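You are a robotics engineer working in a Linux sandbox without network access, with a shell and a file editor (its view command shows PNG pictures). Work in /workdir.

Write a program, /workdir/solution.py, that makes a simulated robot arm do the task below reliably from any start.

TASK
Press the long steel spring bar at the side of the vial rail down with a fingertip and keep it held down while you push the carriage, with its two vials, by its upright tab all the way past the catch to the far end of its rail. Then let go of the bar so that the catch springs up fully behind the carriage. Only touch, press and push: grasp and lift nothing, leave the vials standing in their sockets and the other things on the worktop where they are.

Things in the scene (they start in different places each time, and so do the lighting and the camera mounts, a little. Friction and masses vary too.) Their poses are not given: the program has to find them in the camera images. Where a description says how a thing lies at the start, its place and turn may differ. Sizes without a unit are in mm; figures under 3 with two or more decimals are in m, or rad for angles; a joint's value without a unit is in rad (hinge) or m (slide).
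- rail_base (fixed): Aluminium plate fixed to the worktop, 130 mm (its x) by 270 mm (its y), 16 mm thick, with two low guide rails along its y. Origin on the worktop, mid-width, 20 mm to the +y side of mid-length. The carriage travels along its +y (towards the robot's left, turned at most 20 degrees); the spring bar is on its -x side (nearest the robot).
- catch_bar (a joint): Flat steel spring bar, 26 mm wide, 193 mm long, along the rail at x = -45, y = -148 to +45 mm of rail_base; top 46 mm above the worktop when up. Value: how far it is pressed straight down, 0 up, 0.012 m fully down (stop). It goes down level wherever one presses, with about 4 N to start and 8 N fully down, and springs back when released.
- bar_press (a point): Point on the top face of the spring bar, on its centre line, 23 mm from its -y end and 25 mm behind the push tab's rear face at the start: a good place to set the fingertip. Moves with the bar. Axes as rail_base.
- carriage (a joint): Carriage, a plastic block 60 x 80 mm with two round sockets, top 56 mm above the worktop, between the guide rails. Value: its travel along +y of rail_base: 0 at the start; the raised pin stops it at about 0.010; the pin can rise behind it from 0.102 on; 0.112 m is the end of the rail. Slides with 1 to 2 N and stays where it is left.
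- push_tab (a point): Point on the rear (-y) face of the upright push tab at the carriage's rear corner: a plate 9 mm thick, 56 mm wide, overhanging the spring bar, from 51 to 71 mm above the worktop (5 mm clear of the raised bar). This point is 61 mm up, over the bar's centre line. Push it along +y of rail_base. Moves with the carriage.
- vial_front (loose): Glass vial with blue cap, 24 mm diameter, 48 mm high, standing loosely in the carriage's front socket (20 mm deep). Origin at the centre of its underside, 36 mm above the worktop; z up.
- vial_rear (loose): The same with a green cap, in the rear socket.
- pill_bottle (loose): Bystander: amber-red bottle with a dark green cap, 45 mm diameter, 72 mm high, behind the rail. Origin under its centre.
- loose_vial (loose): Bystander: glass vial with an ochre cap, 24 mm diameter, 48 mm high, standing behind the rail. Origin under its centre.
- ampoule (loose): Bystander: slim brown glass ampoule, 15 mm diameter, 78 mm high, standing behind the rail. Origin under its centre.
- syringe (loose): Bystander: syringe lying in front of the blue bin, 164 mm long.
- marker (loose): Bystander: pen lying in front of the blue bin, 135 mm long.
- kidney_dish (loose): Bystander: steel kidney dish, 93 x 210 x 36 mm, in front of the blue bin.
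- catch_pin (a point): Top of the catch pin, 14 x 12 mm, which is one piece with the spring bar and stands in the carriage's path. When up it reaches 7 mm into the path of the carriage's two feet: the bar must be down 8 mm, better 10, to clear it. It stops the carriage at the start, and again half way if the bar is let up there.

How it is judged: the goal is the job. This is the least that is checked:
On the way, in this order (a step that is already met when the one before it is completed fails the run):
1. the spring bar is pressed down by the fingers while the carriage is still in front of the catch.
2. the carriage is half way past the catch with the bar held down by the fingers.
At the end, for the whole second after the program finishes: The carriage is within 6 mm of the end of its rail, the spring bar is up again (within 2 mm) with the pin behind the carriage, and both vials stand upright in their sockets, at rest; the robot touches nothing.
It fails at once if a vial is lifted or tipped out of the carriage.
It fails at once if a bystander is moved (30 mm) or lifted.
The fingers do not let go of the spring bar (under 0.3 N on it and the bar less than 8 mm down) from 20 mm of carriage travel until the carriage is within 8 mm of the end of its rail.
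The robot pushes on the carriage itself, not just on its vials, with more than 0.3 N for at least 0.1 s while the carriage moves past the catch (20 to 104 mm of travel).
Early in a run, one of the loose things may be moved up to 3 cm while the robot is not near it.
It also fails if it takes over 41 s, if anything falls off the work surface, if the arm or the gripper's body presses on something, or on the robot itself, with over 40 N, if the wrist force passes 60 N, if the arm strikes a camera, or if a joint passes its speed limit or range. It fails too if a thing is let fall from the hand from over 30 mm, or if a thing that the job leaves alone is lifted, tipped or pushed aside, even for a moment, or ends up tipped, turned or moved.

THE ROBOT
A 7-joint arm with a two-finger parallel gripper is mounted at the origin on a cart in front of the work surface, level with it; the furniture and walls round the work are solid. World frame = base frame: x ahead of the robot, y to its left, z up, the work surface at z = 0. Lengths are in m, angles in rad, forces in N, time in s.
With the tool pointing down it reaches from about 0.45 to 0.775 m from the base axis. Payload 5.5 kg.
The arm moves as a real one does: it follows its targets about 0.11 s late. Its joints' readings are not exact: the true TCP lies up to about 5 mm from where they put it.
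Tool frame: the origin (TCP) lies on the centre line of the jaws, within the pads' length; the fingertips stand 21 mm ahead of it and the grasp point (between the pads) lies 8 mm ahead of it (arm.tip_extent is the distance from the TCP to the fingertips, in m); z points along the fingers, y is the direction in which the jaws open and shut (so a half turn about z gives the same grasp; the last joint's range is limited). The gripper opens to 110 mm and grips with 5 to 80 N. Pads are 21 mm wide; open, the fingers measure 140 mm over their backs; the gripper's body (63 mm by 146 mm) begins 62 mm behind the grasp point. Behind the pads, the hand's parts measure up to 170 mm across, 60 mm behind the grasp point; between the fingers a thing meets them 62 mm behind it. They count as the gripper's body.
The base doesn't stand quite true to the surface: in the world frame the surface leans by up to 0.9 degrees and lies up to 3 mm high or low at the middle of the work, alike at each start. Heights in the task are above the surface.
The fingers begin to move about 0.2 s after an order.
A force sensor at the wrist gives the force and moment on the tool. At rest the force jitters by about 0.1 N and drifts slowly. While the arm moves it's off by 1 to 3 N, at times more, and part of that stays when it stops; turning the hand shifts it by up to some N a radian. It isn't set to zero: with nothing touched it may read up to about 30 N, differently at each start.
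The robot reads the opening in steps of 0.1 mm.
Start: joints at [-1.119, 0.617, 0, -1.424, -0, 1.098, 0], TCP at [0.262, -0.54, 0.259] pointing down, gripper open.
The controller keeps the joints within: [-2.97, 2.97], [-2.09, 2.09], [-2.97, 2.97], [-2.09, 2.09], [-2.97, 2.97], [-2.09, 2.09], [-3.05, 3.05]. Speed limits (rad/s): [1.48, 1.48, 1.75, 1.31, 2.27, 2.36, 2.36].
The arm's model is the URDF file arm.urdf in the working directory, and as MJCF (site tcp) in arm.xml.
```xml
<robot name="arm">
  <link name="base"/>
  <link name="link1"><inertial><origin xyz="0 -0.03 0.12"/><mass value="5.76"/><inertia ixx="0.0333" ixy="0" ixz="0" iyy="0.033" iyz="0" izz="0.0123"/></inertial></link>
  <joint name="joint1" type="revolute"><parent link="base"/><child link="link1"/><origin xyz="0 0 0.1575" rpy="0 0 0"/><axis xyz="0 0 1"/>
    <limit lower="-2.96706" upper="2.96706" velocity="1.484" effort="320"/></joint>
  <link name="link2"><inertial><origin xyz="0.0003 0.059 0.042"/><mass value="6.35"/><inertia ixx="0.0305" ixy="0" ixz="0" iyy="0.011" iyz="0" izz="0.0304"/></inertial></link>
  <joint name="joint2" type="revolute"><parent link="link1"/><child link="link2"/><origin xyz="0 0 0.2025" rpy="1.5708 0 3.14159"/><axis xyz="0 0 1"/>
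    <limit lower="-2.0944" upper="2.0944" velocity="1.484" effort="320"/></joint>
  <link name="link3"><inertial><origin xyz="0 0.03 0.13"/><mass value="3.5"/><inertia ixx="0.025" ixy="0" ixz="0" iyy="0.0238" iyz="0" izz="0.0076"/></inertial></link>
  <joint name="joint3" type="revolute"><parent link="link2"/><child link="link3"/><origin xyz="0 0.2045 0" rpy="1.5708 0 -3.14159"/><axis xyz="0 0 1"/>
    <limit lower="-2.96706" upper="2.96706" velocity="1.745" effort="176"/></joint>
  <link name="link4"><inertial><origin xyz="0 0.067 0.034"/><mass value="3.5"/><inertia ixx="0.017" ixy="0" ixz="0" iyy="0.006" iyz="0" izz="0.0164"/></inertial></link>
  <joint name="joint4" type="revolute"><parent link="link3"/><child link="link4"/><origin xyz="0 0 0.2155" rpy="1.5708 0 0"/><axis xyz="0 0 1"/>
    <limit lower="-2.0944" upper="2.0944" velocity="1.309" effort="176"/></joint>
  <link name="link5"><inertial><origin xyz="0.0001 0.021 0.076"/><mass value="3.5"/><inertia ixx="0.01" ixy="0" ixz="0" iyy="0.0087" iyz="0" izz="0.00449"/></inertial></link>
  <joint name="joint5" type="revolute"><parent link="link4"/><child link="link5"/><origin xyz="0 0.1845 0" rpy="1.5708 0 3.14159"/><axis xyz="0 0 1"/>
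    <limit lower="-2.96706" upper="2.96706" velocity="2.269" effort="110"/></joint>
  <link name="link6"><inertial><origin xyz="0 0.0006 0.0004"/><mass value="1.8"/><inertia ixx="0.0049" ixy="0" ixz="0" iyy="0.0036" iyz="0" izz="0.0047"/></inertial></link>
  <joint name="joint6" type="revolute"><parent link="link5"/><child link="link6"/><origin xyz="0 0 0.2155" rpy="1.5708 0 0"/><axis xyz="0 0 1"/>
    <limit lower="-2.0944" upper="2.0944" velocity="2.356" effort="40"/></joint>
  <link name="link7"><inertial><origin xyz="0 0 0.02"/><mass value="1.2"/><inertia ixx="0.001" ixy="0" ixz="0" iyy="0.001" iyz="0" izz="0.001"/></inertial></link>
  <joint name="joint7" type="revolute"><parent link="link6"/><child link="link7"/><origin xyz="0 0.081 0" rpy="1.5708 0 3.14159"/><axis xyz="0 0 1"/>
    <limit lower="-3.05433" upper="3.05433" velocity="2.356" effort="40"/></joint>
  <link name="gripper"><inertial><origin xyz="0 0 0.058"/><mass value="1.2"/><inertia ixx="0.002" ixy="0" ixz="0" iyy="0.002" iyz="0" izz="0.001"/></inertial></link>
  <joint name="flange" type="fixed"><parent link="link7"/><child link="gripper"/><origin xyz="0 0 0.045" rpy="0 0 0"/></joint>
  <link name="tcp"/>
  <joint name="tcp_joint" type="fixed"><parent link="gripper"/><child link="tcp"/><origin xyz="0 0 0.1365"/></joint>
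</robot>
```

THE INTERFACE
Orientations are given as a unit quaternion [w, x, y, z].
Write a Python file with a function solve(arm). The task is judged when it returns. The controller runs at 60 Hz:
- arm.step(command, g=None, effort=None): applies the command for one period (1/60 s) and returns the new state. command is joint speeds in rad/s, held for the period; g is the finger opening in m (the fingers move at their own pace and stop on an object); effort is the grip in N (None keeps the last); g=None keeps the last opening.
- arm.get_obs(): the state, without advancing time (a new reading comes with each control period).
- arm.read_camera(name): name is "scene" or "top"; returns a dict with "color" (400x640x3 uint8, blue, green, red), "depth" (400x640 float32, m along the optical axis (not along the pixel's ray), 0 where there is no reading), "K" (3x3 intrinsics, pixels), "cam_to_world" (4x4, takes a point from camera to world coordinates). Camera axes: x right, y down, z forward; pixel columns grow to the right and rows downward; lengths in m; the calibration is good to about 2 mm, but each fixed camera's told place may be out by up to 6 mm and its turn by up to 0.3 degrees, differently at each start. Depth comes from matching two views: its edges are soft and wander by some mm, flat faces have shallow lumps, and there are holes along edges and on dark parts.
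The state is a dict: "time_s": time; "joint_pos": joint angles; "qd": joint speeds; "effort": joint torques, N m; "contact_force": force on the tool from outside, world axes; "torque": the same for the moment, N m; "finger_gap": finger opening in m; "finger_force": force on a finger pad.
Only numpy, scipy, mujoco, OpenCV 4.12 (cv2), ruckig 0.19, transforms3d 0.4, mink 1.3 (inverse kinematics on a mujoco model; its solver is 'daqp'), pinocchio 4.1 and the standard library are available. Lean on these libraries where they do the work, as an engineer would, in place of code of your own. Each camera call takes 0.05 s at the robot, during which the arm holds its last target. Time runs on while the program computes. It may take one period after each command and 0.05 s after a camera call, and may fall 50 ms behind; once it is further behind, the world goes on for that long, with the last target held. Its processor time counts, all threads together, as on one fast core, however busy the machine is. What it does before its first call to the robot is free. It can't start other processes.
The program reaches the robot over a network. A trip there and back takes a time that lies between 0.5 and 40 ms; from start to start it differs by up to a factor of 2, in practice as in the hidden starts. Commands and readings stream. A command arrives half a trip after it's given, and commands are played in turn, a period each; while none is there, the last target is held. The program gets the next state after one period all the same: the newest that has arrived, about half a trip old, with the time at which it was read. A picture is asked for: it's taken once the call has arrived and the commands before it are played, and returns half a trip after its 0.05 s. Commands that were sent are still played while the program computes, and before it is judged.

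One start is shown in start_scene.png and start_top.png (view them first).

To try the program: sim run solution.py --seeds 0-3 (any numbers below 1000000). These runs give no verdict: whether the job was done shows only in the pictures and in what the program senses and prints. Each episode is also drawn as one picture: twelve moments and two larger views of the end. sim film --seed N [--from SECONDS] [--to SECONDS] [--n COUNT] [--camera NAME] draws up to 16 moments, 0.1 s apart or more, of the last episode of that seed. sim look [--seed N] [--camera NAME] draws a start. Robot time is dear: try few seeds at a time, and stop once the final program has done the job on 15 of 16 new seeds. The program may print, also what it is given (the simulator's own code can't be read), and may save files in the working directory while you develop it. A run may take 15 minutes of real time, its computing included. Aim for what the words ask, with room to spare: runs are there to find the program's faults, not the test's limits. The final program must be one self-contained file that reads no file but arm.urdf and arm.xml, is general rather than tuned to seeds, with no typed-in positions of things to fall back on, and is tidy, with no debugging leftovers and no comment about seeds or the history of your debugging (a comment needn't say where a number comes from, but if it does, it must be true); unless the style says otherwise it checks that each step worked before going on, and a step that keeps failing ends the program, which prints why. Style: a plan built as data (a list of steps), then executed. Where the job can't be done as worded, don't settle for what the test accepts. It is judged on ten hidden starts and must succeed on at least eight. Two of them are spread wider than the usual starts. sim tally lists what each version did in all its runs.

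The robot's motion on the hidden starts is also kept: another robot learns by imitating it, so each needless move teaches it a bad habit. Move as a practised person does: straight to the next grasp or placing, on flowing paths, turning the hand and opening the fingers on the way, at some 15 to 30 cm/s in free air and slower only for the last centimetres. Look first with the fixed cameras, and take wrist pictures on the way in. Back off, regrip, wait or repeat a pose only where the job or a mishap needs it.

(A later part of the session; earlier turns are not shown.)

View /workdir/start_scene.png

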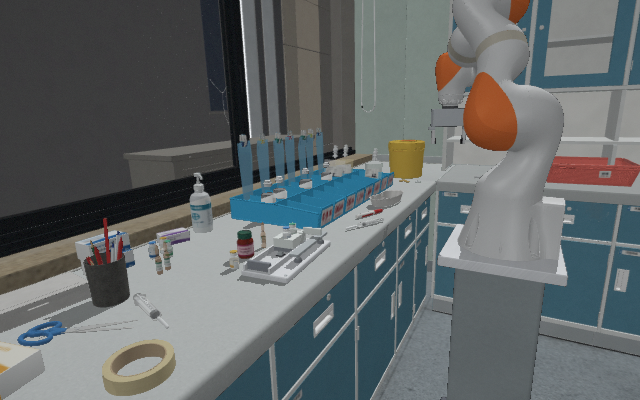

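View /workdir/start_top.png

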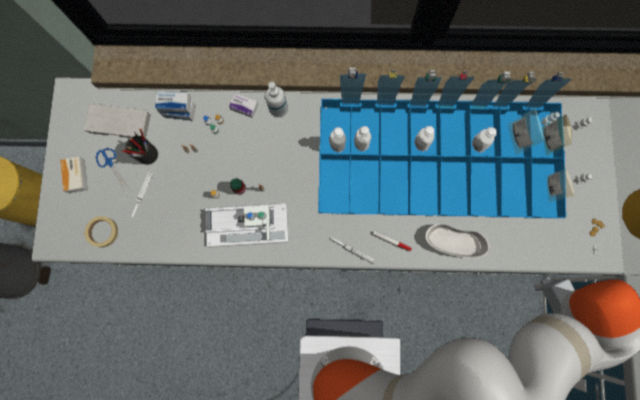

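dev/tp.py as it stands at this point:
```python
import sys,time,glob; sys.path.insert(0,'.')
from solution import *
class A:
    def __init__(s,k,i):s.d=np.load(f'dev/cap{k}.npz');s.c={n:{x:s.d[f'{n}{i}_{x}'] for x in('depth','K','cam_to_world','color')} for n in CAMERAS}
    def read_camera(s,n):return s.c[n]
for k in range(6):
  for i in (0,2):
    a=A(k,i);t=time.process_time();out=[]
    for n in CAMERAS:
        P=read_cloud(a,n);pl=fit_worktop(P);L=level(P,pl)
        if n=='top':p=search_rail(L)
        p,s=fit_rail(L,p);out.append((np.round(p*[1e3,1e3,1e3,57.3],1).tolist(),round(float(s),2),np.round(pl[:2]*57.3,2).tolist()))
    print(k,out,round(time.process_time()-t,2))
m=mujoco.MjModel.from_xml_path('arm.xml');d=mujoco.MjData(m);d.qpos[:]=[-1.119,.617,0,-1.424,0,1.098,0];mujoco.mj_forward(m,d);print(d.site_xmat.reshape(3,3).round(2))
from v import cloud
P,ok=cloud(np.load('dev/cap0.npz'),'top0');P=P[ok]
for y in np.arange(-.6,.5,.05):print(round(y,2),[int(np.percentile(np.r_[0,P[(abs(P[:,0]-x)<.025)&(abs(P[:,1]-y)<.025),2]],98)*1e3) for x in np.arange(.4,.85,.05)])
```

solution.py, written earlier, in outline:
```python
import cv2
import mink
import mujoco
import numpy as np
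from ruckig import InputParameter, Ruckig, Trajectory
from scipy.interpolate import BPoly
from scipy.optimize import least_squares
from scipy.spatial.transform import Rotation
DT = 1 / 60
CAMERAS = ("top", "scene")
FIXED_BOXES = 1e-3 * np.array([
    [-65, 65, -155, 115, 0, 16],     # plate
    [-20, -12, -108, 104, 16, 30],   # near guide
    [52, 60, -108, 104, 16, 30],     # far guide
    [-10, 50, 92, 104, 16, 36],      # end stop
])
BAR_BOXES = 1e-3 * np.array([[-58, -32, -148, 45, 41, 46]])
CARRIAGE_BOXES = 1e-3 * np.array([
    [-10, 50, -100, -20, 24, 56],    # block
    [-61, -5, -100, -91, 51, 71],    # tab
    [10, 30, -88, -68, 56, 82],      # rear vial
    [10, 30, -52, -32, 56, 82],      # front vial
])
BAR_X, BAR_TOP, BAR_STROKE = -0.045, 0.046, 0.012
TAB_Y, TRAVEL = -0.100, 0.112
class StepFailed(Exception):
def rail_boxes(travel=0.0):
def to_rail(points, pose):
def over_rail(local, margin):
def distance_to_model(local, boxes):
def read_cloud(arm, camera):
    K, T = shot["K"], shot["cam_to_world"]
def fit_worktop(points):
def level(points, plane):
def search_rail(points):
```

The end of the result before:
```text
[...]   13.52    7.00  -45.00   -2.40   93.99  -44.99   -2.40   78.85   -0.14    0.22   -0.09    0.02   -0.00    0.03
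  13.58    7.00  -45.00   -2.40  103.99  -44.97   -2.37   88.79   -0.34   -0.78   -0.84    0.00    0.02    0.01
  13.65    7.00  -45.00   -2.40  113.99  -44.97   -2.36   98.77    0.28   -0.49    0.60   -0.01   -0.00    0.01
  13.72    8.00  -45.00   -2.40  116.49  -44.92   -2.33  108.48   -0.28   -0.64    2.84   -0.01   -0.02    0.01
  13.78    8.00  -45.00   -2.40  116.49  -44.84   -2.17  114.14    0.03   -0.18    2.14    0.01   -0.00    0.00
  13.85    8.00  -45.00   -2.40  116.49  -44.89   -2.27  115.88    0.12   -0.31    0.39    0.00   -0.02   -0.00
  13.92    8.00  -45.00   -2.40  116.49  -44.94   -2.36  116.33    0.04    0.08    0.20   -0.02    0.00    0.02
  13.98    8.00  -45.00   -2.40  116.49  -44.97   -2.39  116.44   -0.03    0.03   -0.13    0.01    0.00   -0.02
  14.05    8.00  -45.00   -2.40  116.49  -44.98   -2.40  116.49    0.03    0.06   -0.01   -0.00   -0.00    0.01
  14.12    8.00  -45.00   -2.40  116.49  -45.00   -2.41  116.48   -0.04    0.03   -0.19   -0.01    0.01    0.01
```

```bash
cd /workdir; cp dev/log.npz dev/end0.npz; cat > solution.py <<'E'
"""Hold the spring bar down with the shut fingertips and slide the carriage past its catch.

The rail is found by fitting a box model to the depth images of both fixed cameras. The fingertips
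land on the bar behind the push tab and slide along it, so one stroke both holds the bar and pushes
the tab. The bar's bottom stop and the end of the rail are found by touch.
"""
from collections import deque, namedtuple

import cv2
import mink
import mujoco
import numpy as np
from ruckig import InputParameter, Ruckig, Trajectory
from scipy.interpolate import BPoly
from scipy.optimize import least_squares
from scipy.spatial.transform import Rotation, Slerp

DT = 1 / 60
WORKSPACE = np.array([[0.25, -0.35, -0.03], [0.95, 0.80, 0.20]])   # opposite corners, world frame

# The rail as boxes (x0, x1, y0, y1, z0, z1) in the frame of rail_base, as it stands at the start.
FIXED_BOXES = 1e-3 * np.array([
    [-65, 65, -155, 115, 0, 16],     # plate
    [-20, -12, -108, 104, 16, 30],   # near guide
    [52, 60, -108, 104, 16, 30],     # far guide
    [-10, 50, 92, 104, 16, 36],      # end stop
])
BAR_BOX = 1e-3 * np.array([-58, -32, -148, 45, 41, 46])
CARRIAGE_BOXES = 1e-3 * np.array([
    [-10, 50, -100, -20, 24, 56],    # block
    [-61, -5, -100, -91, 51, 71],    # tab
    [10, 30, -88, -68, 56, 82],      # rear vial
    [10, 30, -52, -32, 56, 82],      # front vial
])
BAR_STROKE = 0.012
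TRAVEL = 0.112
PAD_WIDTH = 0.021

# Fingertip positions in the frame of rail_base.
PRESS_POINT = np.array([-0.045, -0.130, 0.046])
END_Y = CARRIAGE_BOXES[1, 2] + TRAVEL - PAD_WIDTH / 2
POSITION_DOUBT = 0.015   # how far the cameras and the joint readings together may be out

# Speeds in m/s, forces in N.
FREE_SPEED, SLIDE_SPEED, LANDING_SPEED, FEEL_SPEED, CREEP_SPEED = 0.28, 0.09, 0.03, 0.018, 0.007
TOUCH_FORCE, HOLD_FORCE, BOTTOM_FORCE = 2.0, 9.0, 11.5   # on the bar
END_FORCE, JAM_FORCE = 5.0, 25.0                         # along the rail
BUMP_FORCE = 15.0                                        # in free air
HOLD_GAIN = 1.5e-4                                       # m/s of height correction per N
GRIP = 40.0


class StepFailed(Exception):
    """A step of the plan did not have its effect."""


# ---------------------------------------------------------------- seeing

def rail_boxes(travel=0.0, bar_drop=0.0):
    return np.vstack([FIXED_BOXES, BAR_BOX - [0, 0, 0, 0, bar_drop, bar_drop],
                      CARRIAGE_BOXES + [0, 0, travel, travel, 0, 0]])


def to_rail(points, pose):
    """Levelled points in the frame of a rail at pose (x, y, z, yaw)."""
    return (points - pose[:3]) @ Rotation.from_euler("z", pose[3]).as_matrix()


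def over(box, local, margin):
    """Which rail-frame points lie within a margin of the box's outline, seen from above."""
    return np.all((local[:, :2] > box[[0, 2]] - margin) & (local[:, :2] < box[[1, 3]] + margin), axis=1)


def distance_to_model(local, boxes):
    """Signed distance of rail-frame points from the boxes and the worktop."""
    centre, half = (boxes[:, 1::2] + boxes[:, ::2]) / 2, (boxes[:, 1::2] - boxes[:, ::2]) / 2
    dx, dy, dz = (np.abs(local[:, k] - centre[:, k, None]) - half[:, k, None] for k in range(3))
    outside = np.sqrt(np.maximum(dx, 0) ** 2 + np.maximum(dy, 0) ** 2 + np.maximum(dz, 0) ** 2)
    inside = np.minimum(np.maximum(np.maximum(dx, dy), dz), 0)
    return np.minimum((outside + inside).min(axis=0), local[:, 2])


def read_cloud(arm, camera):
    """The world points that a camera sees in the workspace."""
    shot = arm.read_camera(camera)
    K, T = shot["K"], shot["cam_to_world"]
    v, u = np.nonzero(shot["depth"])
    d = shot["depth"][v, u]
    points = np.c_[(u - K[0, 2]) / K[0, 0] * d, (v - K[1, 2]) / K[1, 1] * d, d] @ T[:3, :3].T + T[:3, 3]
    return points[np.all((points > WORKSPACE[0]) & (points < WORKSPACE[1]), axis=1)]


def fit_worktop(points):
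    """Coefficients (a, b, c) of the worktop's plane z = a x + b y + c."""
    points = points[::4]
    design = np.c_[points[:, :2], np.ones(len(points))]
    plane = np.zeros(3)
    for band in (0.02, 0.012, 0.008, 0.005):
        near = np.abs(design @ plane - points[:, 2]) < band
        plane = np.linalg.lstsq(design[near], points[near, 2], rcond=None)[0]
    return plane


def level(points, plane):
    """The points with z replaced by their height above the worktop."""
    return np.c_[points[:, :2], points[:, 2] - points[:, :2] @ plane[:2] - plane[2]]


def search_rail(points):
    """Rough pose of the rail: where its height map best matches that of the levelled points."""
    cell, reach = 0.005, np.array([28, 36])
    corner, size = WORKSPACE[0, :2], np.ptp(WORKSPACE[:, :2], axis=0)
    index = tuple(((points[:, :2] - corner) / cell).astype(int).T)
    total, count = np.zeros((2, *(size / cell + 2).astype(int)), np.float32)
    np.add.at(total, index, np.clip(points[:, 2], 0, 0.09))
    np.add.at(count, index, 1)
    heights = cv2.blur(total, (3, 3)) / np.maximum(cv2.blur(count, (3, 3)), 0.1)

    shape = 2 * reach + 1
    grid = cell * (np.indices(shape).reshape(2, -1).T - reach)
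    matches = []
    for yaw in np.radians(np.arange(-36, 37, 4)):
        local = to_rail(np.c_[grid, np.zeros(len(grid))], np.array([0, 0, 0, yaw]))
        template = np.max([over(box, local, 0) * box[5] for box in rail_boxes()], axis=0)
        mask = over(FIXED_BOXES[0], local, 0.012)
        cost = cv2.matchTemplate(heights, template.reshape(shape).astype(np.float32), cv2.TM_SQDIFF,
                                 mask=mask.reshape(shape).astype(np.float32))
        best = np.unravel_index(cost.argmin(), cost.shape)
        matches.append((cost[best], *(corner + cell * (best + reach + 0.5)), 0.0, yaw))
    return np.array(min(matches)[1:])


def fit_rail(points, pose):
    """Refine the rail's pose on levelled points, and check that the model explains them."""
    boxes = rail_boxes()
    for margin in (0.02, 0.01):
        near = points[over(FIXED_BOXES[0], to_rail(points, pose), margin)]
        if len(near) < 500:
            raise StepFailed("the rail is out of a camera's sight")
        fit = least_squares(lambda p: distance_to_model(to_rail(near, p), boxes), pose, loss="soft_l1",
                            f_scale=0.002, x_scale=[1, 1, 1, 10], ftol=1e-3, max_nfev=15)
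        pose = fit.x
    explained = np.mean(np.abs(fit.fun) < 0.006)
    if explained < 0.65:
        raise StepFailed(f"the rail's shape explains only {explained:.0%} of the depth readings")
    return pose


def measure_rail(local):
    """Carriage travel, bar drop and number of standing vials, from rail-frame points."""
    local = local[over(FIXED_BOXES[0], local, 0) & (local[:, 2] < 0.09)]

    def misfit(travel, bar_drop):
        return np.minimum(np.abs(distance_to_model(local, rail_boxes(travel, bar_drop))), 0.008).sum()

    travel = min(np.arange(0, TRAVEL + 0.009, 0.002), key=lambda t: misfit(t, 0))
    bar_drop = min(np.arange(0, BAR_STROKE + 0.001, 0.001), key=lambda d: misfit(travel, d))
    caps = local[local[:, 2] > 0.07]
    standing = sum(over(vial, caps, 0.005).sum() >= 5 for vial in rail_boxes(travel)[-2:])
    return travel, bar_drop, standing


class Rail:
    """The frame of rail_base in the world, averaged over the cameras' (pose, worktop plane) views."""

    def __init__(self, views):
        self.views = views
        (x, y, z, yaw), (a, b, c) = (np.mean(part, axis=0) for part in zip(*views.values()))
        self.origin = np.array([x, y, z + a * x + b * y + c])
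        self.rotation = Rotation.from_rotvec([b, -a, 0]) * Rotation.from_euler("z", yaw)

    def to_world(self, local):
        return self.origin + self.rotation.apply(local)

    def to_local(self, point):
        return self.rotation.apply(point - self.origin, inverse=True)


# ---------------------------------------------------------------- moving

class Hand:
    """Servos the shut fingertips to Cartesian targets, one control period at a time."""

    def __init__(self, arm):
        self.arm = arm
        model = mujoco.MjModel.from_xml_path("arm.xml")
        self.commanded, self.measured = mink.Configuration(model), mink.Configuration(model)
        self.reach = mink.FrameTask("tcp", "site", position_cost=1.0, orientation_cost=0.3)
        self.elbow_up = mink.PostureTask(model, cost=[0, 0, 0.02, 0, 0, 0, 0])
        self.elbow_up.set_target(np.zeros(7))
        speeds = 0.8 * np.array([1.48, 1.48, 1.75, 1.31, 2.27, 2.36, 2.36])
        self.limits = [mink.ConfigurationLimit(model, min_distance_from_limits=0.02),
                       mink.VelocityLimit(model, {f"joint{i + 1}": v for i, v in enumerate(speeds)})]
        self.forces = deque(maxlen=12)
        state = arm.get_obs()
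        self.sense(state)
        self.commanded.update(state["joint_pos"])
        self.target, self.rotation = self.tip_pose(self.commanded)

    def tip_pose(self, configuration):
        tcp = configuration.get_transform_frame_to_world("tcp", "site")
        rotation = Rotation.from_matrix(tcp.rotation().as_matrix())
        return tcp.translation() + rotation.apply([0, 0, self.arm.tip_extent]), rotation

    def sense(self, state):
        self.measured.update(state["joint_pos"])
        self.tip = self.tip_pose(self.measured)[0]
        self.forces.append(np.array(state["contact_force"]))

    def servo(self, target, rotation=None):
        self.target = target
        if rotation is not None:
            self.rotation = rotation
        tcp = target - self.rotation.apply([0, 0, self.arm.tip_extent])
        self.reach.set_target(
            mink.SE3.from_rotation_and_translation(mink.SO3.from_matrix(self.rotation.as_matrix()), tcp))
        speeds = mink.solve_ik(self.commanded, [self.reach, self.elbow_up], DT, "daqp", 1e-6,
                               limits=self.limits)
        self.commanded.integrate_inplace(speeds, DT)
        self.sense(self.arm.step(speeds, g=0.0, effort=GRIP))

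    def move_straight(self, goal, speed):
        start = self.target
        length = np.linalg.norm(goal - start)
        for distance in timed_distances(length, speed):
            self.servo(start + (goal - start) * distance / length)


def timed_distances(length, speed, end_speed=0.0, acceleration=0.5):
    """Distance covered at each control period of a jerk-limited move that starts from rest."""
    request, trajectory = InputParameter(1), Trajectory(1)
    request.target_position, request.target_velocity = [length], [end_speed]
    request.max_velocity, request.max_acceleration, request.max_jerk = [speed], [acceleration], [4.0]
    Ruckig(1).calculate(request, trajectory)
    times = np.arange(trajectory.duration, 0, -DT)[::-1]
    return np.array([trajectory.at_time(t)[0][0] for t in times])


def swing_path(start, goal):
    """Points of one curve that swings round the robot's base and comes down on the goal from above."""
    first, last = (np.array([np.hypot(*p[:2]), np.arctan2(p[1], p[0]), p[2]]) for p in (start, goal))
    above = last + [0, 0, 0.15]
    controls = np.array([first, (first + above) / 2, above, last])
    radius, bearing, z = BPoly(controls[:, None], [0, 1])(np.linspace(0, 1, 400)).T
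    return np.c_[radius * np.cos(bearing), radius * np.sin(bearing), z]


# ---------------------------------------------------------------- the steps

class Job:
    """The steps of the task. Each one raises StepFailed if it did not have its effect."""

    def __init__(self, arm):
        self.arm = arm
        self.hand = Hand(arm)
        self.rail = None
        self.force_zero = None   # the wrist sensor's reading just above the bar
        self.bottom_z = None     # rail-frame height of the fingertips with the bar on its stop

    @property
    def tip(self):
        return self.rail.to_local(self.hand.tip)

    @property
    def target(self):
        return self.rail.to_local(self.hand.target)

    @property
    def force(self):
        """Contact force on the fingers along the rail's axes."""
        return self.rail.rotation.apply(self.hand.forces[-1] - self.force_zero, inverse=True)

    def servo(self, local):
        self.hand.servo(self.rail.to_world(local))

    def move_straight(self, local, speed):
        self.hand.move_straight(self.rail.to_world(local), speed)

    def find_rail(self):
        clouds = {camera: read_cloud(self.arm, camera) for camera in ("top", "scene")}
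        views, pose = {}, None
        for camera, cloud in clouds.items():
            plane = fit_worktop(cloud)
            points = level(cloud, plane)
            pose = fit_rail(points, search_rail(points) if pose is None else pose)
            views[camera] = pose, plane
        apart = np.abs(views["top"][0] - views["scene"][0])
        if np.hypot(*apart[:2]) > 0.03 or apart[3] > np.radians(5):
            raise StepFailed("the two cameras disagree on where the rail is")
        self.rail = Rail(views)

    def reach_bar(self):
        """Swing to just above the bar, shutting the jaws and turning them across it on the way."""
        hand = self.hand
        path = swing_path(hand.target, self.rail.to_world(PRESS_POINT + [0, 0, POSITION_DOUBT]))
        arc = np.r_[0, np.cumsum(np.linalg.norm(np.diff(path, axis=0), axis=1))]
        across = [self.rail.rotation * Rotation.from_euler("xz", [180, yaw], degrees=True) for yaw in (90, -90)]
        nearest = min(across, key=lambda rotation: (rotation * hand.rotation.inv()).magnitude())
        turn = Slerp([0, 1], Rotation.concatenate([hand.rotation, nearest]))
        for distance in timed_distances(arc[-1], FREE_SPEED, LANDING_SPEED):
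            turned = np.sin(np.pi / 2 * min(1.0, 1.1 * distance / arc[-1]))
            hand.servo(np.array([np.interp(distance, arc, axis) for axis in path.T]), turn(turned))
            if np.linalg.norm(hand.forces[-1] - hand.forces[0]) > BUMP_FORCE:
                raise StepFailed("the hand met something on the way")
        if np.linalg.norm(hand.tip - path[-1]) > 0.015:
            raise StepFailed("the bar is out of reach")
        self.force_zero = np.median(hand.forces, axis=0)

    def press_bar(self):
        """Press down, slower as the spring stiffens, until the bar is felt to meet its stop."""
        target = self.target
        touch_z = self.tip[2]
        while (load := self.force[2]) < BOTTOM_FORCE:
            if load < TOUCH_FORCE:
                touch_z = self.tip[2]
            if target[2] < PRESS_POINT[2] - BAR_STROKE - POSITION_DOUBT:
                raise StepFailed("the fingertips found no bar")
            target[2] -= DT * np.interp(load, [TOUCH_FORCE, 7.5], [LANDING_SPEED, CREEP_SPEED])
            self.servo(target)
        self.bottom_z = self.tip[2]
        self.servo([*target[:2], self.bottom_z + 0.0008])
        if touch_z - self.bottom_z < BAR_STROKE / 2:
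            raise StepFailed("the fingertips landed on something that does not give")

    def shift_behind_tab(self):
        """Lift off whatever was pressed and come to rest above the bar, further from the tab."""
        self.move_straight(self.target + [0, -0.006, BAR_STROKE + POSITION_DOUBT], SLIDE_SPEED)

    def push_carriage(self):
        """Slide along the held-down bar, pushing the tab, until the end of the rail is felt."""
        target = self.target
        feel_from = END_Y - POSITION_DOUBT
        stroke = target[1] + timed_distances(max(feel_from - target[1], 0.002), SLIDE_SPEED, FEEL_SPEED, 0.3)
        feel = np.arange(stroke[-1], END_Y + POSITION_DOUBT + 0.005, FEEL_SPEED * DT)[1:]
        drags = deque([0.0], maxlen=20)
        for y in np.r_[stroke, feel]:
            _, along, load = self.force
            drags.append(-along)
            in_end_zone = self.tip[1] > feel_from - 0.003
            if in_end_zone and -along > np.median(drags) + END_FORCE:
                self.servo([target[0], self.tip[1] - 0.001, target[2]])
                return
            if -along > JAM_FORCE + load / 2:
                self.servo([target[0], self.tip[1] - 0.002, target[2]])
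                raise StepFailed(f"the carriage jammed {1e3 * (END_Y - self.tip[1]):.0f} mm before the end")
            height = target[2] + DT * HOLD_GAIN * (load - HOLD_FORCE)
            target[1:] = y, np.clip(height, self.bottom_z - 0.003, self.bottom_z + 0.003)
            self.servo(target)
        raise StepFailed("the end of the rail was not felt")

    def reseat_bar(self):
        """Take the load off the catch pin and press the bar to its stop again, without letting go."""
        self.move_straight(self.target + [0, -0.003, 0], FEEL_SPEED)
        target = self.target
        while self.force[2] < BOTTOM_FORCE and target[2] > self.bottom_z - BAR_STROKE:
            target[2] -= DT * CREEP_SPEED
            self.servo(target)
        self.bottom_z = self.tip[2]
        self.servo([*target[:2], self.bottom_z])

    def let_go(self):
        """Rise off the bar, leaning away from the tab."""
        self.move_straight(self.target + [0, -0.015, 0.075], FREE_SPEED)
        if np.linalg.norm(self.force) > BUMP_FORCE:
            raise StepFailed("the hand is still touching something")

    def inspect(self):
        pose, plane = self.rail.views["scene"]
        travel, bar_drop, standing = measure_rail(to_rail(level(read_cloud(self.arm, "scene"), plane), pose))
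        seen = f"carriage at {1e3 * travel:.0f} mm, bar {1e3 * bar_drop:.0f} mm down, {standing} vials standing"
        if travel < TRAVEL - 0.006 or bar_drop > 0.004 or standing < 2:
            raise StepFailed(f"the camera shows {seen}")
        print(f"Done: {seen}.")

    def withdraw(self):
        """Leave the hand clear of the rail after a failure."""
        if self.rail is not None:
            self.move_straight(self.target + [0, -0.005, 0.05], SLIDE_SPEED)


Step = namedtuple("Step", "name action tries before_retry", defaults=(1, None))

PLAN = [
    Step("find the rail", Job.find_rail, tries=3),
    Step("reach the spring bar", Job.reach_bar),
    Step("press the bar down", Job.press_bar, tries=2, before_retry=Job.shift_behind_tab),
    Step("push the carriage to the end", Job.push_carriage, tries=3, before_retry=Job.reseat_bar),
    Step("let go of the bar", Job.let_go),
    Step("inspect the result", Job.inspect, tries=3),
]


def run_step(job, step):
    """Try a step as often as it allows; return whether it worked."""
    for attempt in range(step.tries):
        if attempt and step.before_retry:
            step.before_retry(job)
        try:
            step.action(job)
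            return True
        except StepFailed as reason:
            print(f"Could not {step.name} (try {attempt + 1} of {step.tries}): {reason}.")
    return False


def solve(arm):
    job = Job(arm)
    for step in PLAN:
        if not run_step(job, step):
            print(f"Stopping: unable to {step.name}.")
            job.withdraw()
            return
E
cat > dev/tp.py <<'E'
import sys,time,glob; sys.path.insert(0,'.')
from solution import *
class A:
    def __init__(s,f,i):s.d=np.load(f);s.c={n:{x:s.d[f'{n}{i}_{x}'] for x in('depth','K','cam_to_world','color')} for n in ('top','scene')}
    def read_camera(s,n):return s.c[n]
rng=np.random.default_rng(0)
for k in range(6):
    a=A(f'dev/cap{k}.npz',1);j=Job.__new__(Job);j.arm=a;t=time.process_time();j.find_rail();t=time.process_time()-t
    p,pl=j.rail.views['scene'];L=level(read_cloud(a,'scene'),pl)
    e=[np.abs(fit_rail(L,p+[.022*np.cos(u),.022*np.sin(u),0,rng.uniform(-.04,.04)])-p) for u in np.arange(6)*1.05]
    print(k,[np.round(v[0]*[1e3,1e3,1e3,57.3],1).tolist() for v in j.rail.views.values()],round(t,2),np.round(np.max(e,0)*[1e3,1e3,1e3,57.3],1),measure_rail(to_rail(L,p)))
    if k==3:j.arm=A('dev/end0.npz',0);j.inspect()
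E
OMP_NUM_THREADS=1 python dev/tp.py
cat > dev/mk.sh <<'E'
cat solution.py > dev/logged.py; cat >> dev/logged.py <<'P'

_solve=solve
def solve(arm):
    job=Job(arm);log=[];ph=[0];old=job.hand.sense
    def sense(s):
        old(s)
        if job.rail is not None:
            f=job.force if job.force_zero is not None else np.zeros(3)
            log.append([s['time_s'],ph[0],*job.target*1e3,*job.tip*1e3,*f,*s['joint_pos']])
    job.hand.sense=sense
    for i,step in enumerate(PLAN):
        ph[0]=i
        if not run_step(job,step):job.withdraw();break
    L=np.array(log);tag=int(job.rail.origin[0]*1e4)
    np.save(f'dev/L{tag}.npy',L)
    print(tag,[np.round(v[0]*[1e3,1e3,1e3,57.3],1).tolist() for v in job.rail.views.values()])
    P,S=L[L[:,1]==2],L[L[:,1]==3]
    print('t',[round(L[L[:,1]==k][0,0],2) for k in (1,2,3,4)],'bottom',round(job.bottom_z*1e3,1),'end y err',round(S[-1,6]-END_Y*1e3,1),'z-bottom',np.round([S[:,7].min(),S[:,7].max()]-job.bottom_z*1e3,2),'load',np.percentile(S[:,10],[0,50,100]).round(1),'drag',np.percentile(-S[:,9],[50,100]).round(1))
P
E
sh dev/mk.sh; sim run dev/logged.py --seeds 0-1 --film
```

```text
0 [[510.9, 356.0, -0.7, -19.8], [504.8, 351.7, 0.2, -19.7]] 1.03 [0.1 0.1 0.1 0.1] (np.float64(0.0), np.float64(0.002), np.int64(2))
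1 [[596.9, 320.9, 0.5, 17.2], [605.4, 312.9, -0.3, 19.1]] 0.78 [2.7 1.2 0.4 2.1] (np.float64(0.002), np.float64(0.001), np.int64(2))
2 [[542.3, 372.4, -1.3, 3.9], [546.0, 379.8, -0.0, 4.1]] 0.8 [0.2 0.  0.1 0.1] (np.float64(0.0), np.float64(0.001), np.int64(2))
3 [[565.6, 395.4, 1.6, -16.6], [561.0, 398.8, 0.1, -16.6]] 0.9 [0.2 0.1 0.2 0. ] (np.float64(0.0), np.float64(0.002), np.int64(2))
Done: carriage at 112 mm, bar 1 mm down, 2 vials standing.
4 [[539.6, 323.5, -0.2, -16.2], [547.2, 321.0, 0.2, -16.3]] 0.9 [0.1 0.  0.1 0.1] (np.float64(0.0), np.float64(0.002), np.int64(2))
5 [[574.4, 321.0, -0.1, -8.0], [584.0, 322.3, 0.7, -7.7]] 0.92 [0.5 0.1 0.3 0.1] (np.float64(0.0), np.float64(0.003), np.int64(2))
seed 0: ran (10.98 s, 0.16 s of it while the program computed)
  peaks (forces smoothed over 0.04 s; joint_speed as a share of its limit): {'wrist_N': 21.91, 'joint_speed': 0.36}
  printed:
    Done: carriage at 110 mm, bar 2 mm down, 2 vials standing.
    5078 [[510.5, 358.0, 0.4, -19.8], [505.2, 351.9, 0.0, -19.4]]
    t [np.float64(0.28), np.float64(4.34), np.float64(5.88), np.float64(8.71)] bottom 32.2 end y err 4.3 z-bottom [-0.14  0.86] load [ 7.7  8.7 18.5] drag [ 8.4 20.6]
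seed 1: ran (10.14 s, 0.14 s of it while the program computed)
  peaks (forces smoothed over 0.04 s; joint_speed as a share of its limit): {'wrist_N': 19.64, 'joint_speed': 0.31}
  printed:
    Done: carriage at 110 mm, bar 0 mm down, 2 vials standing.
    6010 [[596.5, 321.4, 0.3, 17.0], [605.7, 313.3, -0.1, 18.1]]
    t [np.float64(0.26), np.float64(4.18), np.float64(5.61), np.float64(7.88)] bottom 39.0 end y err -6.1 z-bottom [-0.1  1.1] load [ 7.3  8.5 15.2] drag [ 8.9 20.7]
seed 0 drawn, picture: /workdir/pics/film_9_0.png
seed 1 drawn, picture: /workdir/pics/film_9_1.png
2 run
```

View /workdir/pics/film_9_0.png

```bash
cd /workdir; python -c "
import numpy as np
L=np.load('dev/L5078.npy')
for i,r in enumerate(L):
  if i%(15 if r[1]==1 else 4)==0:print(' '.join('%7.2f'%x for x in r))
"; sim film --seed 1 --from 5 --to 10 --n 4 --camera scene
```

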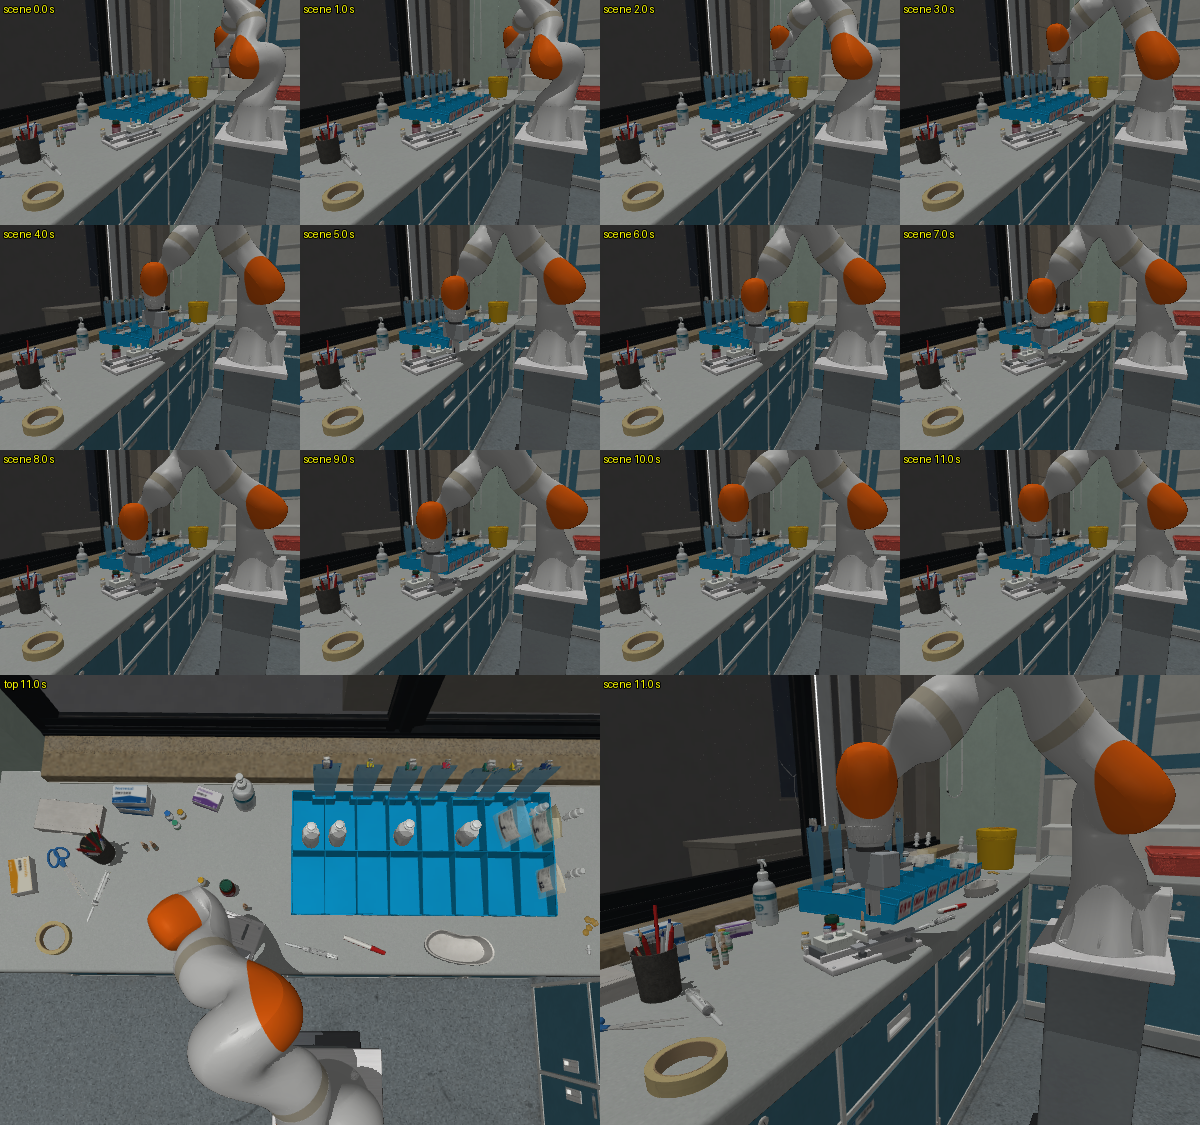

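```text
   0.28    1.00   66.91 -925.58  234.91   66.90 -925.57  234.91    0.00    0.00    0.00   -1.12    0.62    0.00   -1.42    0.00    1.10   -0.00
   0.53    1.00   73.07 -917.58  234.73   68.92 -922.96  234.84    0.00    0.00    0.00   -1.11    0.62   -0.00   -1.43   -0.00    1.10    0.01
   0.78    1.00   96.33 -884.63  233.98   85.41 -900.64  234.34    0.00    0.00    0.00   -1.07    0.61   -0.00   -1.44   -0.00    1.09    0.10
   1.02    1.00  129.59 -827.07  232.64  116.31 -851.84  233.23    0.00    0.00    0.00   -0.97    0.60   -0.00   -1.46   -0.00    1.08    0.28
   1.27    1.00  157.27 -762.84  230.97  146.94 -789.30  231.66    0.00    0.00    0.00   -0.85    0.59   -0.00   -1.49   -0.00    1.07    0.49
   1.52    1.00  176.95 -695.75  228.92  169.93 -723.27  229.79    0.00    0.00    0.00   -0.73    0.57   -0.00   -1.52   -0.00    1.05    0.71
   1.77    1.00  188.23 -626.75  226.34  184.67 -654.93  227.45    0.00    0.00    0.00   -0.61    0.56   -0.00   -1.55   -0.00    1.04    0.92
   2.02    1.00  190.81 -556.93  223.04  190.82 -585.28  224.47    0.00    0.00    0.00   -0.49    0.55    0.00   -1.58   -0.00    1.02    1.12
   2.27    1.00  184.54 -487.39  218.76  188.15 -515.51  220.60    0.00    0.00    0.00   -0.36    0.53   -0.00   -1.61   -0.00    1.01    1.32
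   2.52    1.00  169.42 -419.32  213.15  176.61 -446.71  215.57    0.00    0.00    0.00   -0.23    0.53   -0.00   -1.64   -0.00    0.99    1.51
   2.77    1.00  145.62 -353.97  205.72  156.31 -380.09  208.94    0.00    0.00    0.00   -0.11    0.52   -0.00   -1.67    0.00    0.96    1.70
   3.02    1.00  113.58 -292.62  195.66  127.55 -316.97  200.04    0.00    0.00    0.00    0.02    0.51   -0.00   -1.70    0.00    0.93    1.87
   3.27    1.00   74.07 -236.66  181.58   90.98 -258.64  187.77    0.00    0.00    0.00    0.16    0.51   -0.00   -1.74    0.00    0.89    2.03
   3.52    1.00   28.70 -187.74  160.72   47.77 -206.63  170.04    0.00    0.00    0.00    0.29    0.52   -0.00   -1.78    0.01    0.84    2.19
   3.77    1.00  -17.67 -148.99  126.61    0.86 -163.17  142.15    0.00    0.00    0.00    0.41    0.56    0.00   -1.82    0.01    0.77    2.32
   4.03    1.00  -42.25 -131.89   84.09  -35.35 -136.34  100.43    0.00    0.00    0.00    0.50    0.62    0.00   -1.85    0.01    0.67    2.41
   4.28    1.00  -45.00 -130.01   62.58  -44.63 -130.37   68.69    0.00    0.00    0.00    0.53    0.68    0.00   -1.86    0.01    0.61    2.43
   4.34    2.00  -45.00 -130.00   60.50  -44.94 -130.17   64.63   -0.36   -0.03   -0.37    0.53    0.69    0.00   -1.86    0.01    0.60    2.43
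   4.41    2.00  -45.00 -130.00   58.50  -45.02 -130.09   61.85   -0.56    0.55    0.66    0.53    0.70    0.00   -1.86    0.01    0.59    2.43
   4.47    2.00  -45.00 -130.00   56.50  -45.02 -130.04   59.63    0.12    0.68    0.53    0.53    0.70   -0.00   -1.86    0.01    0.59    2.43
   4.54    2.00  -45.00 -130.00   54.50  -45.00 -130.02   57.56    0.13    0.64    0.78    0.53    0.71   -0.00   -1.86    0.01    0.58    2.43
   4.61    2.00  -45.00 -130.00   52.50  -45.00 -130.02   55.55    0.00    0.40    0.96    0.53    0.71   -0.00   -1.86    0.01    0.58    2.43
   4.67    2.00  -45.00 -130.00   50.50  -45.00 -130.01   53.54    0.05   -0.15    0.80    0.53    0.72   -0.00   -1.86    0.01    0.58    2.43
   4.74    2.00  -45.00 -130.00   48.50  -45.01 -130.02   51.53    0.18   -0.03    0.95    0.53    0.72   -0.00   -1.86    0.01    0.57    2.43
   4.81    2.00  -45.00 -130.00   46.50  -45.00 -130.01   49.54   -0.02   -0.16    0.76    0.53    0.72   -0.00   -1.86    0.01    0.57    2.43
   4.88    2.00  -45.00 -130.00   44.50  -45.01 -130.02   47.54    0.12   -0.11    0.69    0.53    0.73   -0.00   -1.86    0.01    0.56    2.43
   4.94    2.00  -45.00 -130.00   42.50  -45.00 -130.00   45.55    0.28    0.46    1.12    0.53    0.73   -0.00   -1.86    0.01    0.56    2.43
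   5.01    2.00  -45.00 -130.00   40.76  -44.98 -130.02   43.58   -0.02   -0.77    4.18    0.53    0.74   -0.00   -1.86    0.01    0.56    2.43
   5.08    2.00  -45.00 -130.00   39.39  -44.98 -130.01   41.78   -0.18   -1.03    4.44    0.53    0.74   -0.00   -1.86    0.01    0.55    2.43
   5.14    2.00  -45.00 -130.00   38.14  -44.98 -130.03   40.24   -0.88   -1.38    4.50    0.53    0.74   -0.00   -1.85    0.01    0.55    2.43
   5.21    2.00  -45.00 -130.00   37.01  -44.96 -130.04   38.90   -0.32   -1.46    5.67    0.53    0.75   -0.00   -1.85    0.01    0.55    2.43
   5.28    2.00  -45.00 -130.00   36.14  -44.98 -130.03   37.71   -0.38   -1.47    6.16    0.53    0.75   -0.00   -1.85    0.01    0.54    2.43
   5.34    2.00  -45.00 -130.00   35.28  -44.95 -130.02   36.73   -0.50   -1.23    6.49    0.53    0.75   -0.00   -1.85    0.01    0.54    2.43
   5.41    2.00  -45.00 -130.00   34.58  -44.97 -130.03   35.85   -0.79   -1.12    6.63    0.53    0.75   -0.00   -1.85    0.01    0.54    2.43
   5.47    2.00  -45.00 -130.00   33.97  -44.96 -130.03   35.08   -0.61   -1.50    7.25    0.53    0.75   -0.00   -1.85    0.01    0.54    2.43
   5.54    2.00  -45.00 -130.00   33.46  -44.95 -130.04   34.42   -0.53   -1.52    7.44    0.53    0.76   -0.00   -1.85    0.01    0.54    2.43
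   5.61    2.00  -45.00 -130.00   32.99  -44.96 -130.03   33.86   -0.65   -1.40    7.68    0.53    0.76   -0.00   -1.85    0.01    0.54    2.43
   5.67    2.00  -45.00 -130.00   32.53  -44.96 -130.03   33.35   -0.43   -1.55    7.94    0.53    0.76   -0.00   -1.85    0.01    0.54    2.43
   5.74    2.00  -45.00 -130.00   32.06  -44.95 -130.03   32.88   -0.41   -1.74    8.14    0.53    0.76   -0.00   -1.85    0.01    0.54    2.43
   5.81    2.00  -45.00 -130.00   31.59  -44.96 -130.03   32.41   -0.59   -1.56    8.18    0.53    0.76   -0.00   -1.85    0.01    0.53    2.43
   5.88    3.00  -45.00 -130.00   33.02  -44.93 -130.09   32.06   -1.31   -4.46   18.49    0.53    0.76   -0.00   -1.85    0.01    0.53    2.43
   5.94    3.00  -45.00 -129.72   33.07  -44.96 -130.05   32.58   -0.86   -2.22    8.16    0.53    0.76   -0.00   -1.85    0.01    0.53    2.43
   6.01    3.00  -45.00 -128.31   33.06  -44.99 -129.95   32.94   -0.40   -5.68    8.19    0.53    0.76   -0.00   -1.85    0.01    0.54    2.43
   6.08    3.00  -45.00 -125.57   33.05  -44.98 -129.26   33.03   -0.18   -7.31    7.96    0.53    0.76   -0.00   -1.85    0.01    0.54    2.43
   6.14    3.00  -45.00 -121.50   33.04  -44.99 -127.20   33.04   -0.39   -7.60    8.05    0.53    0.76   -0.00   -1.85    0.01    0.54    2.43
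   6.21    3.00  -45.00 -116.13   33.03  -44.95 -123.80   33.06   -0.30   -8.11    8.10    0.54    0.77   -0.00   -1.84    0.01    0.55    2.44
   6.28    3.00  -45.00 -110.16   33.02  -44.96 -119.14   33.04   -0.66   -7.74    7.86    0.54    0.77   -0.00   -1.83    0.01    0.55    2.45
   6.34    3.00  -45.00 -104.16   33.02  -44.96 -113.60   33.04   -0.32   -7.50    8.22    0.55    0.78   -0.00   -1.81    0.01    0.56    2.45
   6.41    3.00  -45.00  -98.16   33.00  -44.94 -107.75   33.02   -0.20   -7.10    7.82    0.56    0.78   -0.00   -1.80    0.01    0.57    2.46
   6.47    3.00  -45.00  -92.16   33.00  -44.98 -101.91   33.00   -1.10   -9.09    9.74    0.56    0.79   -0.00   -1.78    0.01    0.58    2.47
   6.54    3.00  -45.00  -86.16   33.01  -45.00  -95.90   33.01   -1.34   -9.57    9.50    0.57    0.79   -0.00   -1.77    0.01    0.58    2.47
   6.61    3.00  -45.00  -80.16   33.01  -45.03  -89.92   32.99   -1.44   -8.99    9.35    0.58    0.80   -0.00   -1.76    0.01    0.59    2.48
   6.67    3.00  -45.00  -74.16   33.01  -45.02  -83.93   33.00   -1.12   -8.83    9.52    0.58    0.81   -0.00   -1.74    0.01    0.60    2.49
   6.74    3.00  -45.00  -68.16   33.02  -45.05  -77.93   32.99   -1.48   -8.95    9.25    0.59    0.81   -0.00   -1.72    0.01    0.61    2.50
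   6.81    3.00  -45.00  -62.16   33.02  -45.05  -71.94   32.99   -1.18   -9.25    8.82    0.60    0.82   -0.00   -1.71    0.01    0.62    2.50
   6.88    3.00  -45.00  -56.16   33.02  -45.05  -65.95   32.98   -1.21   -8.80    9.63    0.60    0.83   -0.00   -1.69    0.01    0.63    2.51
   6.94    3.00  -45.00  -50.16   33.02  -45.04  -59.94   32.98   -1.71   -8.65    9.01    0.61    0.83   -0.00   -1.68    0.01    0.64    2.52
   7.01    3.00  -45.00  -44.16   33.02  -45.05  -53.94   32.99   -1.76   -9.00    9.01    0.62    0.84   -0.00   -1.66    0.01    0.65    2.52
   7.08    3.00  -45.00  -38.16   33.02  -45.06  -47.94   32.99   -1.74   -8.79    9.14    0.62    0.85   -0.00   -1.64    0.01    0.66    2.53
   7.14    3.00  -45.00  -32.16   33.02  -45.05  -41.95   32.98   -2.03   -8.46    9.62    0.63    0.85   -0.00   -1.63    0.01    0.67    2.53
   7.21    3.00  -45.00  -26.24   33.03  -45.04  -35.95   32.98   -1.94   -8.62    8.78    0.63    0.86   -0.00   -1.61    0.01    0.67    2.54
   7.28    3.00  -45.00  -21.13   33.02  -45.03  -30.01   33.00   -1.66   -8.76    8.12    0.64    0.87   -0.00   -1.60    0.01    0.68    2.55
   7.34    3.00  -45.00  -17.35   33.01  -45.04  -24.60   33.00   -0.65   -8.12    8.62    0.65    0.88   -0.00   -1.58    0.01    0.69    2.55
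   7.41    3.00  -45.00  -14.90   33.01  -45.06  -20.23   33.00   -1.78   -7.52    8.75    0.65    0.88   -0.00   -1.57    0.01    0.70    2.56
   7.47    3.00  -45.00  -13.50   33.01  -45.06  -17.09   33.00   -1.45   -7.54    8.43    0.65    0.89   -0.00   -1.56    0.01    0.70    2.56
   7.54    3.00  -45.00  -12.30   33.00  -45.05  -15.08   32.99   -1.23   -7.62    8.45    0.65    0.89   -0.00   -1.55    0.01    0.71    2.56
   7.61    3.00  -45.00  -11.10   33.00  -45.04  -13.64   32.99   -1.30   -8.20    8.24    0.66    0.89   -0.00   -1.55    0.01    0.71    2.56
   7.67    3.00  -45.00   -9.90   32.99  -45.02  -12.36   32.99   -1.57   -8.34    8.33    0.66    0.89   -0.00   -1.54    0.01    0.71    2.56
   7.74    3.00  -45.00   -8.70   32.98  -45.03  -11.14   32.98   -1.45   -8.14    8.52    0.66    0.89   -0.00   -1.54    0.01    0.71    2.56
   7.81    3.00  -45.00   -7.50   32.98  -45.01   -9.93   32.98   -1.10   -8.08    8.36    0.66    0.89   -0.00   -1.54    0.01    0.72    2.57
   7.88    3.00  -45.00   -6.30   32.97  -45.02   -8.72   32.98   -1.22   -8.00    8.76    0.66    0.90   -0.00   -1.53    0.01    0.72    2.57
   7.94    3.00  -45.00   -5.10   32.97  -45.02   -7.52   32.98   -1.37   -8.26    8.78    0.66    0.90   -0.00   -1.53    0.01    0.72    2.57
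   8.01    3.00  -45.00   -3.90   32.97  -45.01   -6.32   32.97   -1.32   -8.64    8.52    0.66    0.90   -0.00   -1.53    0.01    0.72    2.57
   8.07    3.00  -45.00   -2.70   32.96  -45.01   -5.12   32.98   -1.27   -7.98    8.53    0.66    0.90   -0.00   -1.52    0.01    0.72    2.57
   8.14    3.00  -45.00   -1.50   32.96  -45.01   -3.92   32.97   -1.43   -8.58    8.70    0.67    0.90   -0.00   -1.52    0.01    0.73    2.57
   8.21    3.00  -45.00   -0.30   32.96  -45.01   -2.73   32.96   -1.71   -8.33    8.95    0.67    0.90   -0.00   -1.52    0.01    0.73    2.57
   8.28    3.00  -45.00    0.90   32.96  -45.00   -1.52   32.96   -1.15   -8.39    8.65    0.67    0.91   -0.00   -1.51    0.01    0.73    2.57
   8.34    3.00  -45.00    2.10   32.96  -45.01   -0.32   32.96   -1.33   -8.75    9.23    0.67    0.91   -0.00   -1.51    0.01    0.73    2.57
   8.41    3.00  -45.00    3.30   32.95  -45.00    0.88   32.96   -1.30   -8.56    8.81    0.67    0.91   -0.00   -1.50    0.01    0.73    2.58
   8.47    3.00  -45.00    4.50   32.95  -44.99    2.09   32.96   -1.38   -8.63    8.88    0.67    0.91   -0.00   -1.50    0.01    0.74    2.58
   8.54    3.00  -45.00    5.70   32.95  -45.00    3.29   32.97   -1.22   -8.31    8.64    0.67    0.91   -0.00   -1.50    0.01    0.74    2.58
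   8.61    3.00  -45.00    6.90   32.95  -45.02    4.50   32.97   -1.21   -8.80    8.37    0.67    0.91   -0.00   -1.49    0.01    0.74    2.58
   8.68    3.00  -45.00    8.10   32.94  -45.02    5.66   32.94   -2.04  -14.26   11.55    0.67    0.92   -0.00   -1.49    0.01    0.74    2.58
   8.74    4.00  -45.00    4.65   32.96  -44.93    5.50   32.95   -1.32   -7.45   10.38    0.67    0.92   -0.00   -1.49    0.01    0.74    2.58
   8.81    4.00  -45.00    4.53   33.60  -44.90    5.29   33.11   -0.94    2.23    7.01    0.67    0.91   -0.00   -1.49    0.01    0.74    2.58
   8.88    4.00  -45.00    4.06   35.94  -44.95    5.20   33.73   -1.02    5.45    6.69    0.67    0.91    0.00   -1.49    0.01    0.74    2.58
   8.94    4.00  -45.00    3.16   40.45  -44.95    4.97   35.47   -0.63    6.41    5.88    0.67    0.91    0.00   -1.50    0.01    0.74    2.58
   9.01    4.00  -45.00    1.82   47.14  -44.94    4.16   38.96    0.25    5.49    5.10    0.67    0.90    0.00   -1.50    0.01    0.74    2.58
   9.07    4.00  -45.00    0.05   55.99  -44.99    2.79   44.42    0.08    2.94    2.88    0.67    0.89    0.00   -1.50    0.01    0.75    2.58
   9.14    4.00  -45.00   -2.03   66.40  -45.07    0.85   51.93    0.49    0.24    0.25    0.67    0.88    0.00   -1.51    0.01    0.76    2.57
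   9.21    4.00  -45.00   -4.20   77.25  -45.04   -1.08   61.33   -0.39   -0.90   -0.71    0.67    0.86    0.00   -1.52    0.01    0.77    2.57
   9.28    4.00  -45.00   -6.22   87.36  -44.99   -3.08   71.73    0.22    0.17    1.22    0.66    0.84   -0.00   -1.52    0.01    0.79    2.57
   9.34    4.00  -45.00   -7.89   95.67  -44.95   -5.07   81.96    0.41    0.49    1.39    0.66    0.82   -0.00   -1.53    0.01    0.80    2.57
   9.41    4.00  -45.00   -9.11  101.79  -44.91   -6.83   90.96   -0.34   -0.24    3.02    0.66    0.80   -0.00   -1.53    0.01    0.82    2.57
   9.47    4.00  -45.00   -9.90  105.74  -44.88   -8.20   98.14    0.20   -0.41    2.34    0.66    0.78   -0.00   -1.54    0.01    0.83    2.57
   9.54    4.00  -45.00  -10.27  107.56  -44.89   -9.25  103.17    0.24    0.07    1.24    0.66    0.78   -0.00   -1.54    0.01    0.83    2.57
   9.61    4.00  -45.00  -10.34  107.94  -44.92   -9.85  106.12    0.69    0.00    2.42    0.66    0.77   -0.00   -1.54    0.01    0.84    2.57
picture: /workdir/pics/part_0_1.png
```

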